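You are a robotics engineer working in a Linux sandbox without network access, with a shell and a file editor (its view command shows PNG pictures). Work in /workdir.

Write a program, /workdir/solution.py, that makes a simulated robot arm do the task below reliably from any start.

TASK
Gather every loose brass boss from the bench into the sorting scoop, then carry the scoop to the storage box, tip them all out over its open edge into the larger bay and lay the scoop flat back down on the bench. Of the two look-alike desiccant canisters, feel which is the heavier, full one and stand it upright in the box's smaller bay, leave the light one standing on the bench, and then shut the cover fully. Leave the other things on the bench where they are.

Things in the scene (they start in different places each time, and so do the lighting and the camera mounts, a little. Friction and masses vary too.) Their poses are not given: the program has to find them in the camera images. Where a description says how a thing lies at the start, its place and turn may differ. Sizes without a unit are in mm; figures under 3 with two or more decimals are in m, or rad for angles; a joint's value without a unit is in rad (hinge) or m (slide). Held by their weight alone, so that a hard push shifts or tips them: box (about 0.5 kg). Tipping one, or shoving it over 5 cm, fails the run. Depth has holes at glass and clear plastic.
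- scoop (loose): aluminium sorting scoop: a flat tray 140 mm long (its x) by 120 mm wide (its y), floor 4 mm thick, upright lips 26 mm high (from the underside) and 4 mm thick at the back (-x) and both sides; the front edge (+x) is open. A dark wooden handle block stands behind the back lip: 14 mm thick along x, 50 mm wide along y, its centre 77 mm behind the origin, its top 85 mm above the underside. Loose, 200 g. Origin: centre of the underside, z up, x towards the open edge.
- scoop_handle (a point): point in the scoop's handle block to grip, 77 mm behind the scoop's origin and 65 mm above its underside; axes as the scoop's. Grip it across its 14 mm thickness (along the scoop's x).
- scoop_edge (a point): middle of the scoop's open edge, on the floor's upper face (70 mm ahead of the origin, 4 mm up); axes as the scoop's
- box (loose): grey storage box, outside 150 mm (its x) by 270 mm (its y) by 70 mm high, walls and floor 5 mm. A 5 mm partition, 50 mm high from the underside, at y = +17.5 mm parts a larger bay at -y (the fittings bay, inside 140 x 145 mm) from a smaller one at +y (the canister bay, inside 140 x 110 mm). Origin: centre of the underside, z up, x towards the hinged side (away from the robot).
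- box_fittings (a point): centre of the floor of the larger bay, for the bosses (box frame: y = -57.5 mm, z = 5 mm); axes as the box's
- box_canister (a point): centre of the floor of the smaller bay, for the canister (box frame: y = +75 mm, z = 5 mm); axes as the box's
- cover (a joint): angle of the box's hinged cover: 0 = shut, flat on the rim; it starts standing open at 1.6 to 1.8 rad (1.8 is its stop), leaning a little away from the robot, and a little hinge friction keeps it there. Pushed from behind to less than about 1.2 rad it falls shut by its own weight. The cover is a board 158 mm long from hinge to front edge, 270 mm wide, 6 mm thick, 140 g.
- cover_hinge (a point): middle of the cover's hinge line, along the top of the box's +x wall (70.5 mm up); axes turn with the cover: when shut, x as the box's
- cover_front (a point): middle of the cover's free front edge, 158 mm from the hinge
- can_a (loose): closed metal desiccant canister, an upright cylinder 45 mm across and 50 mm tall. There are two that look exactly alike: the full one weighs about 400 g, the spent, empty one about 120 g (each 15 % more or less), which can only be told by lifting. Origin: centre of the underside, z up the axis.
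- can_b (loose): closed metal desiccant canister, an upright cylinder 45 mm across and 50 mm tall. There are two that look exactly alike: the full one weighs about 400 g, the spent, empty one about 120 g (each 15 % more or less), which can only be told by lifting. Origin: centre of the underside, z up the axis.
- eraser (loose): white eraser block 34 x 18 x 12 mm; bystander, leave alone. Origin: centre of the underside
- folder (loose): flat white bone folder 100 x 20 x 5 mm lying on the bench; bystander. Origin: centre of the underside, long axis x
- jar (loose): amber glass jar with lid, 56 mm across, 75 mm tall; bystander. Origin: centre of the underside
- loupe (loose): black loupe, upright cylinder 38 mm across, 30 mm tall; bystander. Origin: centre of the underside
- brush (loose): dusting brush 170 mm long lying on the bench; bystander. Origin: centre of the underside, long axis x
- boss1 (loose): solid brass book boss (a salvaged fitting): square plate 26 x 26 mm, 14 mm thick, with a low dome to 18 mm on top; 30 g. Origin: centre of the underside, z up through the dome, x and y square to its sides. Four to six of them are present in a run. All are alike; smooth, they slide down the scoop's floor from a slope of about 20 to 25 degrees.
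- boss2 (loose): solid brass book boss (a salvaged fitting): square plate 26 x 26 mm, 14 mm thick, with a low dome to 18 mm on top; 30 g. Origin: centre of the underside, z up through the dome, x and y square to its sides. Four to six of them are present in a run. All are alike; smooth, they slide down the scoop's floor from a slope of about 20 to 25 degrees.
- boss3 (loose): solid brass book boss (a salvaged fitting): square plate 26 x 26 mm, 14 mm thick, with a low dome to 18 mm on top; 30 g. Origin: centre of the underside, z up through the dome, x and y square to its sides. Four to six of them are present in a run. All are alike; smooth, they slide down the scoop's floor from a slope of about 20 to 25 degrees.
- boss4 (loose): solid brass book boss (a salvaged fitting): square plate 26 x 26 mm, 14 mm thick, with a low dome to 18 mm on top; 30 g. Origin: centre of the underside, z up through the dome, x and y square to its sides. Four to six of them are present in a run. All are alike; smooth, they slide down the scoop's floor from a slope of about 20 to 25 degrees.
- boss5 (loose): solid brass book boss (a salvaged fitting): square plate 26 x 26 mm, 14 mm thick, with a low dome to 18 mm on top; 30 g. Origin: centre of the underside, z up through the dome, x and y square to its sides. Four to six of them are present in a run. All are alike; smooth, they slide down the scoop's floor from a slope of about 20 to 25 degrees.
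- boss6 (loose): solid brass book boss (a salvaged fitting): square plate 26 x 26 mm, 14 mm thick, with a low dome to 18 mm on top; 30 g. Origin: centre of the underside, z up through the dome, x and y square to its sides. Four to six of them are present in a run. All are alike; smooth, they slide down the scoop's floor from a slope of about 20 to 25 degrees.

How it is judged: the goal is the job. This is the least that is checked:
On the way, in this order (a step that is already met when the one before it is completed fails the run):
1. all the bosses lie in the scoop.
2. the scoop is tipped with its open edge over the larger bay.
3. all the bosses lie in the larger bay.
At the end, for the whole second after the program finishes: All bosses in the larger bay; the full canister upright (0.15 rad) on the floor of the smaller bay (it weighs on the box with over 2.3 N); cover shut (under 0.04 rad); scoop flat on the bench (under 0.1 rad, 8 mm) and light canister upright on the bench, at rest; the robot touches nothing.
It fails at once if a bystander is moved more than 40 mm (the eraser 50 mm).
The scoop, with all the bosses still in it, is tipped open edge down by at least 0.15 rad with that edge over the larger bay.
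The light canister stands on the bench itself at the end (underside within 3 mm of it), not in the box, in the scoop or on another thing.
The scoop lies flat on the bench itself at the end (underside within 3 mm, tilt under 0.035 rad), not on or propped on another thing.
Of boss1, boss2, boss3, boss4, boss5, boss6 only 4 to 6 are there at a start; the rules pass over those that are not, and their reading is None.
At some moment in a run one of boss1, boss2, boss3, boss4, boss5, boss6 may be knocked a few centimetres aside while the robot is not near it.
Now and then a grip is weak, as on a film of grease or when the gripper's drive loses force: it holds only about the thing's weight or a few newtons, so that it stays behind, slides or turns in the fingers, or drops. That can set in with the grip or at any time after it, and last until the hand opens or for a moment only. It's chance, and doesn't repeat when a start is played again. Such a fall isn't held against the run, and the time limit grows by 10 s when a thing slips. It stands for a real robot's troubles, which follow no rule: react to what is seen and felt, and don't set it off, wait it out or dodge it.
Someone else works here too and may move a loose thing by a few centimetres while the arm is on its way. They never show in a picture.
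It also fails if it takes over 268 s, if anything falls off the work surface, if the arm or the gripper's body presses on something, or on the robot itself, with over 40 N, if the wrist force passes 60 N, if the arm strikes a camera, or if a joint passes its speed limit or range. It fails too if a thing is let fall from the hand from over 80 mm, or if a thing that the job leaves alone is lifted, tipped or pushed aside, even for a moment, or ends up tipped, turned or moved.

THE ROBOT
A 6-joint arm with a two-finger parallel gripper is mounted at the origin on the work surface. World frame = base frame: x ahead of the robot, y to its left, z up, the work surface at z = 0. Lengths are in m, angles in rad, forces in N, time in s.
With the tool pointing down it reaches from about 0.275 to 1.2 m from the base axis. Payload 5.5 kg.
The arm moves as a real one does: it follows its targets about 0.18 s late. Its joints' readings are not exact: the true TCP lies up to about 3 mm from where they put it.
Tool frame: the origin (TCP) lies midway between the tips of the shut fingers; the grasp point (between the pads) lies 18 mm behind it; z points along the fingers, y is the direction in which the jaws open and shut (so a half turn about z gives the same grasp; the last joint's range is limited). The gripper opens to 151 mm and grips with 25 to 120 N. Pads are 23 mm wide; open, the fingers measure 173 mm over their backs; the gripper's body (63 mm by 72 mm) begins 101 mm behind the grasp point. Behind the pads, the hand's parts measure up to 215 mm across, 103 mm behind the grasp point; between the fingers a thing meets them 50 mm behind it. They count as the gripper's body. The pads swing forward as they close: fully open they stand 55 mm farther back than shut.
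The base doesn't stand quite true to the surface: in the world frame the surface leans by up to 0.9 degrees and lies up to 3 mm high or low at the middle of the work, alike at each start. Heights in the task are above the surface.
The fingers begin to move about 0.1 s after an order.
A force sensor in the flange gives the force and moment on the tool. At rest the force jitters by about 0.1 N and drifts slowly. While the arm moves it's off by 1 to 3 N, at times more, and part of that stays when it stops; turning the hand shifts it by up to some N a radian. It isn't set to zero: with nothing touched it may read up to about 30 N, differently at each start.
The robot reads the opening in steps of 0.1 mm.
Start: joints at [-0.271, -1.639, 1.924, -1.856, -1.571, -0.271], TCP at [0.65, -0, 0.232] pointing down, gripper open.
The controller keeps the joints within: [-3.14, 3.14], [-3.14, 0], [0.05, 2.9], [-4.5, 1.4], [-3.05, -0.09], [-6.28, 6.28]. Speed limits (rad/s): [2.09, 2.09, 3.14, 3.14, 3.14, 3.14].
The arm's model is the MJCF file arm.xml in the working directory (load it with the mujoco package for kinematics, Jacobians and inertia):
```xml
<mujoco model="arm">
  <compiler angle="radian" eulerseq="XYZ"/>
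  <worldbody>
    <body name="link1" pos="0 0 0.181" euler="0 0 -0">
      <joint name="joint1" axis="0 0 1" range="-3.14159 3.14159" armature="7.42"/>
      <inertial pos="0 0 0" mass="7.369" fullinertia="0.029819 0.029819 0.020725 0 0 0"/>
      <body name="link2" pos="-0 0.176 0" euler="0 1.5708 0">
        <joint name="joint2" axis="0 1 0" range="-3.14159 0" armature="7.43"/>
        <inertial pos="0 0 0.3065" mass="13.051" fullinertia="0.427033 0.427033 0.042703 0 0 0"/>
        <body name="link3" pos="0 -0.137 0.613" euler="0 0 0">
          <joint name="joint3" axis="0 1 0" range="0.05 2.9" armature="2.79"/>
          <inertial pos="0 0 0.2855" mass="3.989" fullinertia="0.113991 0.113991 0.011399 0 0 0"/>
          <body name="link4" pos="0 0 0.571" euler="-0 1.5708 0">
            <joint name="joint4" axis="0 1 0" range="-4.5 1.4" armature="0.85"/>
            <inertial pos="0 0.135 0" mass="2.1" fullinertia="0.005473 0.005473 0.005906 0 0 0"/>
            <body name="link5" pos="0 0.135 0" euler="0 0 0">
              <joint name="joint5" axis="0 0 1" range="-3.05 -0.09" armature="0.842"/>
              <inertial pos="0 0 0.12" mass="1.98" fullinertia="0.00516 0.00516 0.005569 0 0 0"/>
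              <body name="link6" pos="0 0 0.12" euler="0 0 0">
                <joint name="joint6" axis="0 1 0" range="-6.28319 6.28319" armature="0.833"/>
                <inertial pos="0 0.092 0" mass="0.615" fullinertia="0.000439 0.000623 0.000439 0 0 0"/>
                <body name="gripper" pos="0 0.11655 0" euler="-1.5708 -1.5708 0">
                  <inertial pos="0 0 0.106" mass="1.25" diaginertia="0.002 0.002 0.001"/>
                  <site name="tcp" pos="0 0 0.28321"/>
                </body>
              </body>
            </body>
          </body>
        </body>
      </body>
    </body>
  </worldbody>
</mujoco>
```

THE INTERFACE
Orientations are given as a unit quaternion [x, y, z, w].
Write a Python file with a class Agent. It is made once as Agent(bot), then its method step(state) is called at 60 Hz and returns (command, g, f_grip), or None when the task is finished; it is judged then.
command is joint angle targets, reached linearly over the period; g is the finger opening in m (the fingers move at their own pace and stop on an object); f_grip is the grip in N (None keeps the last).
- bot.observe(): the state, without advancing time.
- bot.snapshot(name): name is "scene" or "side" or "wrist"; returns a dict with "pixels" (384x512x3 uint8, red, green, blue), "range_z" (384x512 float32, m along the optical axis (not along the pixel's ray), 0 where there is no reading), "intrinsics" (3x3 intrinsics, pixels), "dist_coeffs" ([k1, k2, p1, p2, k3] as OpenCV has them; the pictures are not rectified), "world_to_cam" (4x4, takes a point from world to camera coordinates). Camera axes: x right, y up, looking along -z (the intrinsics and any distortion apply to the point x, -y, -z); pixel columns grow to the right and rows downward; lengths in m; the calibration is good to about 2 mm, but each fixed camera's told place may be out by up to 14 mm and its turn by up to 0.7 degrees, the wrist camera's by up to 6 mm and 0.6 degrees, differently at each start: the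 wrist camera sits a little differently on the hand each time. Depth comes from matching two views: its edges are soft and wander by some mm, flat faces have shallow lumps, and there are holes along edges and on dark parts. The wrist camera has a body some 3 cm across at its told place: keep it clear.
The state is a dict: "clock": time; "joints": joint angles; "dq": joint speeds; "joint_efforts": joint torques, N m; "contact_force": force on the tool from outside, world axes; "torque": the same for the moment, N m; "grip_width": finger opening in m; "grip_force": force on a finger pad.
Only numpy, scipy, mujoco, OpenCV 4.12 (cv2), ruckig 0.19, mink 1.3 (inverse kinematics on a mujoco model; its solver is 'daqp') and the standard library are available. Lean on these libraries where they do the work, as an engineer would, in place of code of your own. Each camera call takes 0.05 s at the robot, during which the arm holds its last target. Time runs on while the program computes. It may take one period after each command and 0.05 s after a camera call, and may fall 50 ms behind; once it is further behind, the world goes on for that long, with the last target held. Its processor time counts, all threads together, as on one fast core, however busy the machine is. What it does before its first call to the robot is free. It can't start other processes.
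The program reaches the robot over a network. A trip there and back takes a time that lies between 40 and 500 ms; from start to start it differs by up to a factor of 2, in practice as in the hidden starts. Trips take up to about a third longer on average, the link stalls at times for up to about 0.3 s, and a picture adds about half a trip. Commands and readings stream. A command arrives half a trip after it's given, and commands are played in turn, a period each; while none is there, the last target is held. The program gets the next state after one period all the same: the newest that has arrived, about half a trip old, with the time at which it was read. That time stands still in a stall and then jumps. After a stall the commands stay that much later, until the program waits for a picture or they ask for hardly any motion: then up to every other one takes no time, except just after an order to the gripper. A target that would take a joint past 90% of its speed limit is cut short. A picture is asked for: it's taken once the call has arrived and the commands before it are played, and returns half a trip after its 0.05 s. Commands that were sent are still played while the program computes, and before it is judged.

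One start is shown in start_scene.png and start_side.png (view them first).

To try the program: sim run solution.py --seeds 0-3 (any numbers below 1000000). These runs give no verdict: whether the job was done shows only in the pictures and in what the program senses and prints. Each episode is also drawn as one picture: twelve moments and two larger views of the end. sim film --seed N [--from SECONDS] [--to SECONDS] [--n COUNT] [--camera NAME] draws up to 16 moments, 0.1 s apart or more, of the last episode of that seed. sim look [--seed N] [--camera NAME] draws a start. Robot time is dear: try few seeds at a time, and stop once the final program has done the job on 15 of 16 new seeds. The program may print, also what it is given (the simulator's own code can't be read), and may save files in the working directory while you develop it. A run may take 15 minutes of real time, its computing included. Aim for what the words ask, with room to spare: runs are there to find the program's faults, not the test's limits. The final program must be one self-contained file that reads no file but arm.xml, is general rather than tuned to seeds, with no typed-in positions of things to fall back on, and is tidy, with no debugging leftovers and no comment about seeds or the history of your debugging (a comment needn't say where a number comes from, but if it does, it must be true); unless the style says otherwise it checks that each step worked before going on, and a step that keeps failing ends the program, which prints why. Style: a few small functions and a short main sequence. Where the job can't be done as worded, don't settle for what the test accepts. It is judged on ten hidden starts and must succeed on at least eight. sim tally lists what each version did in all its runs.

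View /workdir/start_scene.png

View /workdir/start_side.png

```bash
cd /workdir; ls -la; sim --help; nproc; python -c "import sys;print(sys.version)"; pip list 2>/dev/null
```

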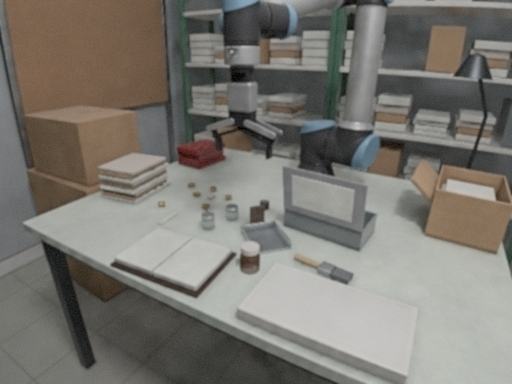

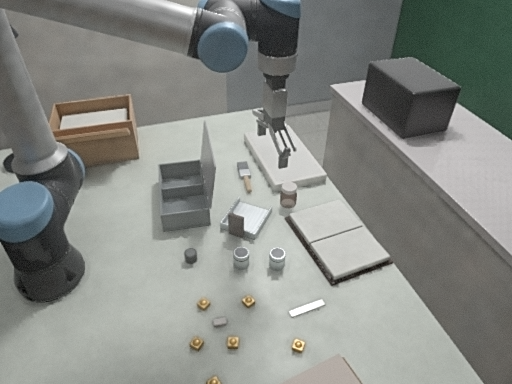

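```text
total 544
drwxr-xr-x  3 agent agent   4096 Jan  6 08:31 .
drwxr-xr-x 23 root  root    4096 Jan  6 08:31 ..
-rw-r--r--  1 agent agent   1917 Jan  1  1970 arm.xml
drwxr-xr-x  2 agent agent   4096 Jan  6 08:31 pics
-rw-r--r--  1 agent agent 264149 Jan  1  1970 start_scene.png
-rw-r--r--  1 agent agent 273591 Jan  1  1970 start_side.png
usage: sim [-h] {run,look,film,tally} ...

positional arguments:
  {run,look,film,tally}

options:
  -h, --help            show this help message and exit
4
3.13.15 (main, Aug  5 2026, 12:25:43) [GCC 15.3.0]
```

```bash
cd /workdir; for c in run look film tally; do sim $c --help; done; ls pics; sim tally; for s in 0 1 2 3; do sim look --seed $s; done
```

```text
usage: sim run [-h] [--seeds SEEDS] [--film] program

positional arguments:
  program

options:
  -h, --help     show this help message and exit
  --seeds SEEDS
  --film
usage: sim look [-h] [--seed SEED] [--camera CAMERA]

options:
  -h, --help       show this help message and exit
  --seed SEED
  --camera CAMERA
usage: sim film [-h] [--seed SEED] [--from START] [--to STOP] [--n N]
                [--camera CAMERA]

options:
  -h, --help       show this help message and exit
  --seed SEED
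  --from START
  --to STOP
  --n N
  --camera CAMERA
usage: sim tally [-h] [program]

positional arguments:
  program

options:
  -h, --help  show this help message and exit
no runs yet
picture: /workdir/pics/look_1.png
picture: /workdir/pics/look_2.png
picture: /workdir/pics/look_3.png
picture: /workdir/pics/look_4.png
```

View /workdir/pics/look_1.png

```bash
cd /workdir; for s in 0 1 2 3 4 5 6 7 8 9 10 11; do sim look --seed $s --camera side; done; sim look --seed 0 --camera wrist; python -c "
import cv2,glob
for f in sorted(glob.glob('pics/*')): print(f,cv2.imread(f).shape)"
```

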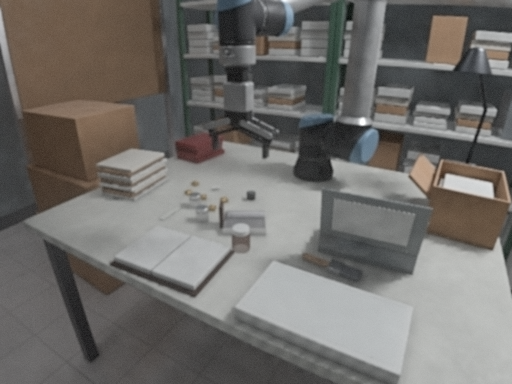

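```text
picture: /workdir/pics/look_5.png
picture: /workdir/pics/look_6.png
picture: /workdir/pics/look_7.png
picture: /workdir/pics/look_8.png
picture: /workdir/pics/look_9.png
picture: /workdir/pics/look_10.png
picture: /workdir/pics/look_11.png
picture: /workdir/pics/look_12.png
picture: /workdir/pics/look_13.png
picture: /workdir/pics/look_14.png
picture: /workdir/pics/look_15.png
picture: /workdir/pics/look_16.png
picture: /workdir/pics/look_17.png
pics/look_1.png (384, 512, 3)
pics/look_10.png (384, 512, 3)
pics/look_11.png (384, 512, 3)
pics/look_12.png (384, 512, 3)
pics/look_13.png (384, 512, 3)
pics/look_14.png (384, 512, 3)
pics/look_15.png (384, 512, 3)
pics/look_16.png (384, 512, 3)
pics/look_17.png (384, 512, 3)
pics/look_2.png (384, 512, 3)
pics/look_3.png (384, 512, 3)
pics/look_4.png (384, 512, 3)
pics/look_5.png (384, 512, 3)
pics/look_6.png (384, 512, 3)
pics/look_7.png (384, 512, 3)
pics/look_8.png (384, 512, 3)
pics/look_9.png (384, 512, 3)
```

```bash
cd /workdir; python -c "
import cv2,numpy as np
im=[cv2.imread(f'pics/look_{i}.png') for i in range(5,17)]
cv2.imwrite('m.png',np.vstack([np.hstack(im[i*3:i*3+3]) for i in range(4)]))"
```

View /workdir/m.png

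View /workdir/pics/look_17.png

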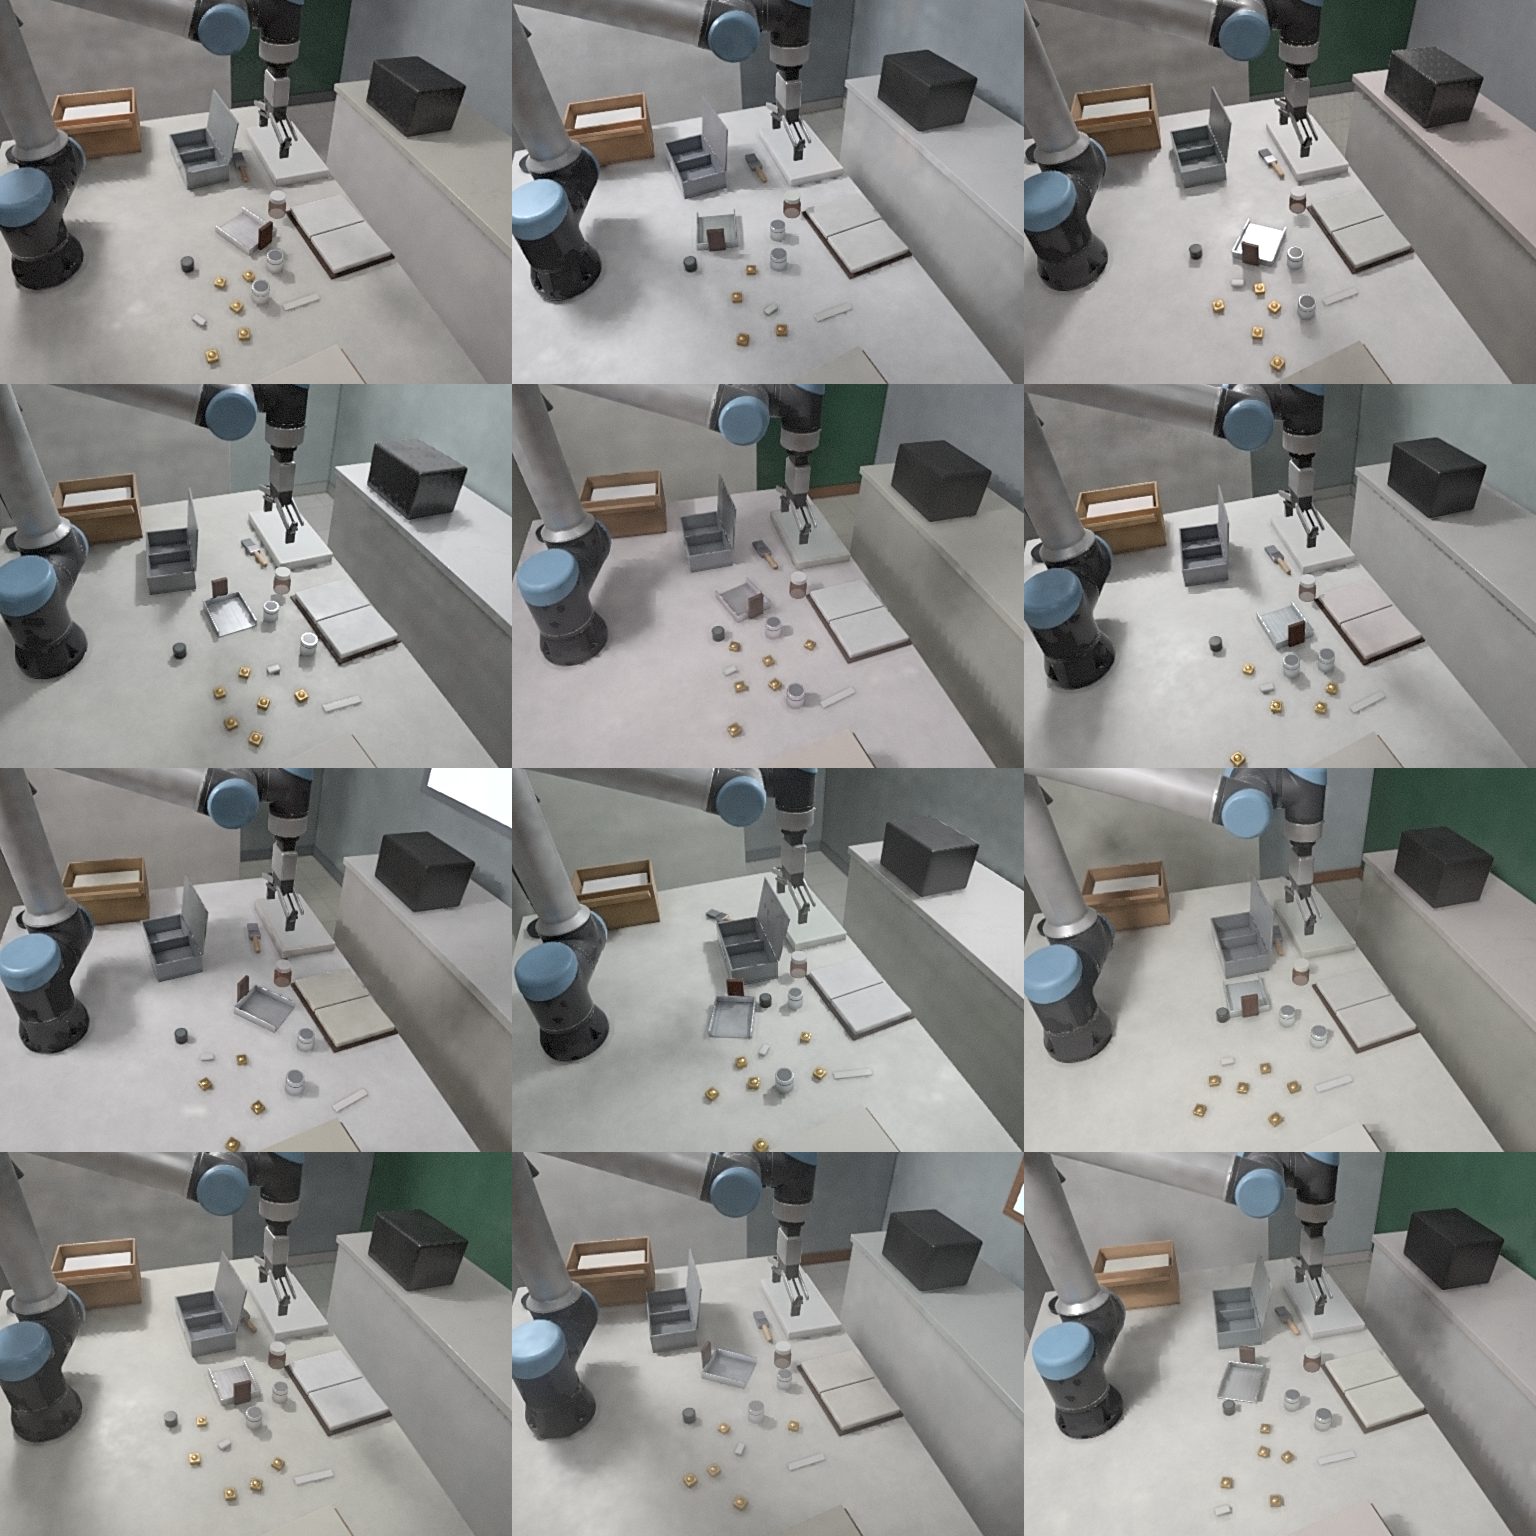

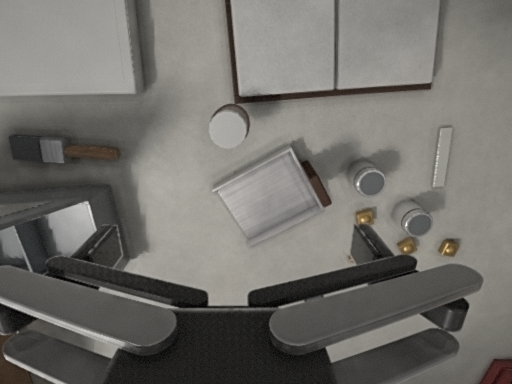

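```bash
mkdir -p /workdir/data; cd /workdir; cat > probe.py <<'E'
import numpy as np, mujoco, pickle, time, os
from scipy.spatial.transform import Rotation as Rot
M=mujoco.MjModel.from_xml_path('arm.xml'); D=mujoco.MjData(M)
def fk(q):
    D.qpos[:]=q; mujoco.mj_kinematics(M,D); mujoco.mj_comPos(M,D)
    return D.site_xpos[0].copy(), D.site_xmat[0].reshape(3,3).copy()
def ik(p,R,q):
    q=np.array(q,float); J=np.zeros((6,6))
    for _ in range(30):
        p0,R0=fk(q); e=np.r_[p-p0,Rot.from_matrix(R@R0.T).as_rotvec()]
        if abs(e).max()<1e-6:break
        mujoco.mj_jacSite(M,D,J[:3],J[3:],0); d=np.linalg.solve(J,e); q+=d*min(1,.3/abs(d).max())
    return q
class Agent:
    def __init__(s,bot):
        s.bot=bot; s.g=s.run(); s.log=[]; s.sn=[]
    def step(s,st):
        s.st=st; c=next(s.g,None); s.log.append((st,c)); return c
    def snap(s,n):
        x=s.bot.snapshot(n); x['name']=n; x['st']=s.bot.observe(); x['q']=s.q.copy(); s.sn.append(x)
    def run(s):
        s.q=np.array(s.st['joints']); p,R=fk(s.q); print(p,R,s.st)
        for n in ('scene','side','wrist'): s.snap(n)
        T=np.eye(4);T[:3,:3]=R;T[:3,3]=p
        print(np.linalg.inv(T)@np.linalg.inv(s.sn[-1]['world_to_cam']))
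        for x in s.sn: print(x['intrinsics'],x['dist_coeffs'],np.linalg.inv(x['world_to_cam']))
        for P,g in (([.45,.28,.30],.15),([.55,0,.12],0.06),([.5,-.25,.2],0.06),([.5,-.25,.1],0.0)):
            q1=ik(np.array(P),R,s.q); q0=s.q
            for t in np.linspace(0,1,90):
                s.q=q0+(q1-q0)*(10*t**3-15*t**4+6*t**5); yield s.q,g,40
            for _ in range(70): yield s.q,g,40
            s.snap('wrist')
        s.snap('side'); s.snap('scene')
        pickle.dump((s.sn,s.log),open(f'data/p_{int(abs(s.log[0][0]["contact_force"][0])*1000)}.pkl','wb'))
E
time sim run probe.py --seeds 0-1; ls data
```

```text
seed 0: ran (12.98 s)
  peaks (forces smoothed over 0.04 s; joint_speed as a share of its limit): {'wrist_N': 1.63, 'joint_speed': 0.32}
  printed:
    [ 6.50013226e-01 -8.51712665e-06  2.32008615e-01] [[ 1.00000000e+00  6.20725587e-06 -6.73085636e-06]
     [ 6.20722941e-06 -1.00000000e+00 -3.93095653e-06]
     [-6.73088076e-06  3.93091475e-06 -1.00000000e+00]] {'clock': 0.0, 'joints': array([-0.27100167, -1.63870065,  1.92420276, -1.85629937, -1.57079838,
           -0.2710042 ]), 'dq': array([ 0.00053784, -0.00023784, -0.0009917 , -0.00084932, -0.00084519,
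            0.00014283]), 'joint_efforts': array([ 6.27325000e-01, -4.09836077e+01, -4.70369773e+01, -4.51611091e+00,
            2.87106465e-02,  8.76642044e-03]), 'contact_force': array([  4.19238438,   7.61192447, -12.72153269]), 'torque': array([ 0.13928445, -0.10882595, -0.01872871]), 'grip_force': 0.0, 'grip_width': 0.150756}
    [[ 2.33298362e-04  9.37519682e-01  3.47932166e-01  9.51347073e-02]
     [ 9.99999919e-01 -3.32558549e-04  2.25566503e-04  1.28336295e-02]
     [ 3.27180852e-04  3.47932085e-01 -9.37519684e-01 -2.23455864e-01]
     [ 0.00000000e+00  0.00000000e+00  0.00000000e+00  1.00000000e+00]]
    [[325.90249545   0.         251.01226578]
     [  0.         325.90249545 191.13599181]
     [  0.           0.           1.        ]] [-0.08940424  0.          0.          0.          0.        ] [[-0.49130231 -0.36767164  0.78958192  1.37729706]
     [ 0.87098545 -0.21002144  0.44415688  0.45044976]
     [ 0.00252524  0.90592967  0.42342066  0.58321455]
     [ 0.          0.          0.          1.        ]]
    [[404.85199097   0.         249.6572547 ]
     [  0.         404.85199097 190.62620183]
     [  0.           0.           1.        ]] [-0.08051804  0.          0.          0.          0.        ] [[ 0.95695392  0.17400966 -0.23229254  0.31084196]
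     [-0.29000404  0.60552134 -0.74110834 -0.86567831]
     [ 0.01169808  0.77657231  0.62991952  0.86114405]
     [ 0.          0.          0.          1.        ]]
    [[292.52113675   0.         251.70842041]
     [  0.         292.52113675 187.04779305]
     [  0.           0.           1.        ]] [-0.04570338  0.          0.          0.          0.        ] [[ 2.39503415e-04  9.37517338e-01  3.47938478e-01  7.45149517e-01]
     [-9.99999919e-01  3.37010243e-04 -2.19721459e-04 -1.28406777e-02]
     [-3.23251508e-04 -3.47938397e-01  9.37517342e-01  4.55463889e-01]
     [ 0.00000000e+00  0.00000000e+00  0.00000000e+00  1.00000000e+00]]
seed 1: ran (13.15 s)
  peaks (forces smoothed over 0.04 s; joint_speed as a share of its limit): {'wrist_N': 1.64, 'joint_speed': 0.32}
  printed:
    [ 6.50015568e-01 -7.68533079e-06  2.32009536e-01] [[ 1.00000000e+00  3.02877945e-06 -3.84161588e-06]
     [ 3.02876344e-06 -1.00000000e+00 -4.16722644e-06]
     [-3.84162850e-06  4.16721480e-06 -1.00000000e+00]] {'clock': 0.0, 'joints': array([-0.27099974, -1.63869888,  1.92420007, -1.8563013 , -1.57079783,
           -0.27099909]), 'dq': array([-0.00011594,  0.00022304, -0.00085226, -0.00049519,  0.00097409,
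            0.00096776]), 'joint_efforts': array([ 6.32073325e-01, -4.10123208e+01, -4.70261400e+01, -4.51285912e+00,
            5.29070560e-02,  2.03985190e-02]), 'contact_force': array([ 1.01036763, -7.57454634, -3.28899587]), 'torque': array([-0.01858643,  0.05052235, -0.11469242]), 'grip_force': 0.0, 'grip_width': 0.150756}
    [[ 2.36258099e-04  9.37518720e-01  3.47934756e-01  9.51327832e-02]
     [ 9.99999918e-01 -3.35451293e-04  2.24851886e-04  1.28360547e-02]
     [ 3.27518016e-04  3.47934675e-01 -9.37518722e-01 -2.23452899e-01]
     [ 0.00000000e+00  0.00000000e+00  0.00000000e+00  1.00000000e+00]]
    [[325.90249545   0.         251.01226578]
     [  0.         325.90249545 191.13599181]
     [  0.           0.           1.        ]] [-0.08940424  0.          0.          0.          0.        ] [[-4.68990638e-01 -3.59180602e-01  8.06868686e-01  1.38397792e+00]
     [ 8.83202099e-01 -1.89328030e-01  4.29079188e-01  4.30988956e-01]
     [-1.35406282e-03  9.13862239e-01  4.06022135e-01  5.37399398e-01]
     [ 0.00000000e+00  0.00000000e+00  0.00000000e+00  1.00000000e+00]]
    [[404.85199097   0.         249.6572547 ]
     [  0.         404.85199097 190.62620183]
     [  0.           0.           1.        ]] [-0.08051804  0.          0.          0.          0.        ] [[ 0.94926311  0.21088606 -0.23329513  0.31048955]
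     [-0.31423517  0.60661056 -0.73026015 -0.85205295]
     [-0.01248239  0.76651855  0.64210085  0.87640785]
     [ 0.          0.          0.          1.        ]]
    [[292.52113675   0.         251.70842041]
     [  0.         292.52113675 187.04779305]
     [  0.           0.           1.        ]] [-0.04570338  0.          0.          0.          0.        ] [[ 2.39285620e-04  9.37517382e-01  3.47938359e-01  7.45149248e-01]
     [-9.99999919e-01  3.36840892e-04 -2.19891221e-04 -1.28425207e-02]
     [-3.23351709e-04 -3.47938278e-01  9.37517387e-01  4.55462124e-01]
     [ 0.00000000e+00  0.00000000e+00  0.00000000e+00  1.00000000e+00]]
seed 0 drawn, picture: /workdir/pics/film_2_0.png
seed 1 drawn, picture: /workdir/pics/film_2_1.png
2 run
p_1010.pkl
p_4192.pkl

real	0m11.838s
user	0m0.018s
sys	0m0.017s
```

```bash
cd /workdir; cat > v1.py <<'E'
import pickle,numpy as np,cv2
def cloud(s):
    h,w=384,512
    uv=np.stack(np.meshgrid(np.arange(w),np.arange(h)),-1).reshape(-1,1,2).astype(np.float32)
    n=cv2.undistortPoints(uv,s['intrinsics'],s['dist_coeffs']).reshape(h,w,2)
    z=s['range_z']; P=np.dstack([n[...,0]*z,-n[...,1]*z,-z]); T=np.linalg.inv(s['world_to_cam'])
    return P@T[:3,:3].T+T[:3,3]
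if __name__=='__main__':
  sn,log=pickle.load(open('data/p_4192.pkl','rb'))
  rows=[]
  for s in sn[:7]:
    P=cloud(s); z=np.clip((P[...,2]+.01)/.1*255,0,255).astype(np.uint8); c=cv2.applyColorMap(z,cv2.COLORMAP_TURBO); c[s['range_z']==0]=0
    rows.append(np.hstack([s['pixels'][...,::-1],c]))
  rows.append(rows[0]*0)
  cv2.imwrite('m.png',np.hstack([np.vstack(rows[:4]),np.vstack(rows[4:])]))
  for i,(st,c) in enumerate(log[:330:6]): print(i*6,round(st['clock'],3),st['joints'][0].round(4),c[0][0].round(4),st['grip_width'],st['contact_force'].round(2))
E
python v1.py
```

View /workdir/m.png

View /workdir/pics/film_2_0.png

```text
0 0.0 -0.271 -0.271 0.150756 [  4.19   7.61 -12.72]
6 0.417 -0.271 -0.2696 0.150756 [  3.97   7.58 -12.76]
12 0.517 -0.2708 -0.2612 0.150042 [  4.49   7.19 -12.98]
18 0.617 -0.2686 -0.2416 0.150042 [  4.45   6.66 -13.09]
24 0.717 -0.2603 -0.2092 0.150042 [  4.27   6.4  -13.64]
30 0.817 -0.2426 -0.1648 0.150042 [  3.85   6.08 -12.7 ]
36 0.917 -0.2134 -0.1106 0.150042 [  4.85   5.75 -14.17]
42 1.017 -0.1728 -0.0504 0.150042 [  5.68   6.6  -13.38]
48 1.117 -0.1225 0.0118 0.150042 [  4.14   7.82 -13.23]
54 1.217 -0.0656 0.0713 0.150042 [  5.98   8.02 -13.83]
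60 1.317 -0.0058 0.124 0.150042 [  3.22   8.47 -13.68]
66 1.417 0.0526 0.1666 0.150042 [  3.44   8.74 -13.69]
72 1.517 0.1055 0.1968 0.150042 [  3.8    9.54 -12.55]
78 1.617 0.1496 0.2144 0.150042 [  3.22   9.01 -12.08]
84 1.717 0.1827 0.2213 0.150042 [  3.64   9.65 -12.98]
90 1.817 0.204 0.2221 0.150042 [  3.35   8.38 -13.16]
96 1.917 0.2151 0.2221 0.150042 [  4.09   8.11 -12.83]
102 2.017 0.2196 0.2221 0.150042 [  3.88   8.34 -13.01]
108 2.117 0.2212 0.2221 0.150042 [  3.83   8.07 -13.46]
114 2.217 0.2218 0.2221 0.150042 [  3.87   8.08 -13.64]
120 2.317 0.222 0.2221 0.150042 [  4.     8.17 -13.62]
126 2.417 0.2221 0.2221 0.150042 [  3.88   7.96 -13.96]
132 2.517 0.2221 0.2221 0.150042 [  4.01   8.09 -13.6 ]
138 2.617 0.2221 0.2221 0.150042 [  4.03   8.1  -13.69]
144 2.717 0.2221 0.2221 0.150042 [  3.96   8.34 -13.6 ]
150 2.817 0.2221 0.2221 0.150042 [  4.24   7.87 -13.73]
156 2.917 0.2221 0.2221 0.150042 [  4.     8.22 -13.7 ]
162 3.125 0.2221 0.222 0.150042 [  4.17   8.24 -13.77]
168 3.225 0.2221 0.2187 0.150042 [  4.17   7.96 -13.64]
174 3.325 0.2214 0.2056 0.140658 [  3.86   8.12 -13.34]
180 3.425 0.2173 0.1793 0.126786 [  3.     8.32 -12.54]
186 3.525 0.2051 0.139 0.10954799999999999 [  3.5    9.18 -12.69]
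192 3.625 0.1814 0.086 0.089556 [  2.83   8.48 -13.38]
198 3.725 0.1449 0.0235 0.073032 [  2.39   8.92 -12.31]
204 3.825 0.0962 -0.0442 0.06018 [  4.46   8.94 -12.14]
210 3.925 0.0379 -0.1123 0.059976 [  3.28   9.13 -12.9 ]
216 4.025 -0.0264 -0.1759 0.059976 [  4.15   9.26 -12.61]
222 4.125 -0.0923 -0.2307 0.059976 [  4.76   6.2  -13.35]
228 4.225 -0.1552 -0.2733 0.059976 [  5.15   5.96 -12.74]
234 4.325 -0.2107 -0.302 0.059976 [  3.32   6.91 -13.5 ]
240 4.425 -0.2555 -0.3171 0.059976 [  3.87   6.79 -13.61]
246 4.525 -0.2876 -0.3217 0.059976 [  4.28   7.14 -13.43]
252 4.625 -0.307 -0.3219 0.059976 [  3.9    6.44 -13.49]
258 4.725 -0.3163 -0.3219 0.059976 [  4.09   7.55 -13.06]
264 4.825 -0.3199 -0.3219 0.059976 [  3.77   7.73 -13.31]
270 4.925 -0.3212 -0.3219 0.059976 [  3.87   7.81 -13.21]
276 5.025 -0.3217 -0.3219 0.059976 [  3.6    8.   -13.28]
282 5.125 -0.3218 -0.3219 0.059976 [  3.38   7.84 -13.18]
288 5.225 -0.3219 -0.3219 0.059976 [  3.72   7.98 -13.16]
294 5.325 -0.3219 -0.3219 0.059976 [  3.87   7.82 -13.11]
300 5.425 -0.3219 -0.3219 0.059976 [  3.71   7.72 -13.09]
306 5.525 -0.3219 -0.3219 0.059976 [  3.69   7.62 -13.12]
312 5.625 -0.3219 -0.3219 0.059976 [  3.65   8.07 -12.94]
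318 5.725 -0.3219 -0.3219 0.059976 [  3.69   7.81 -12.93]
324 5.942 -0.3219 -0.3223 0.059976 [  3.67   7.9  -13.25]
```

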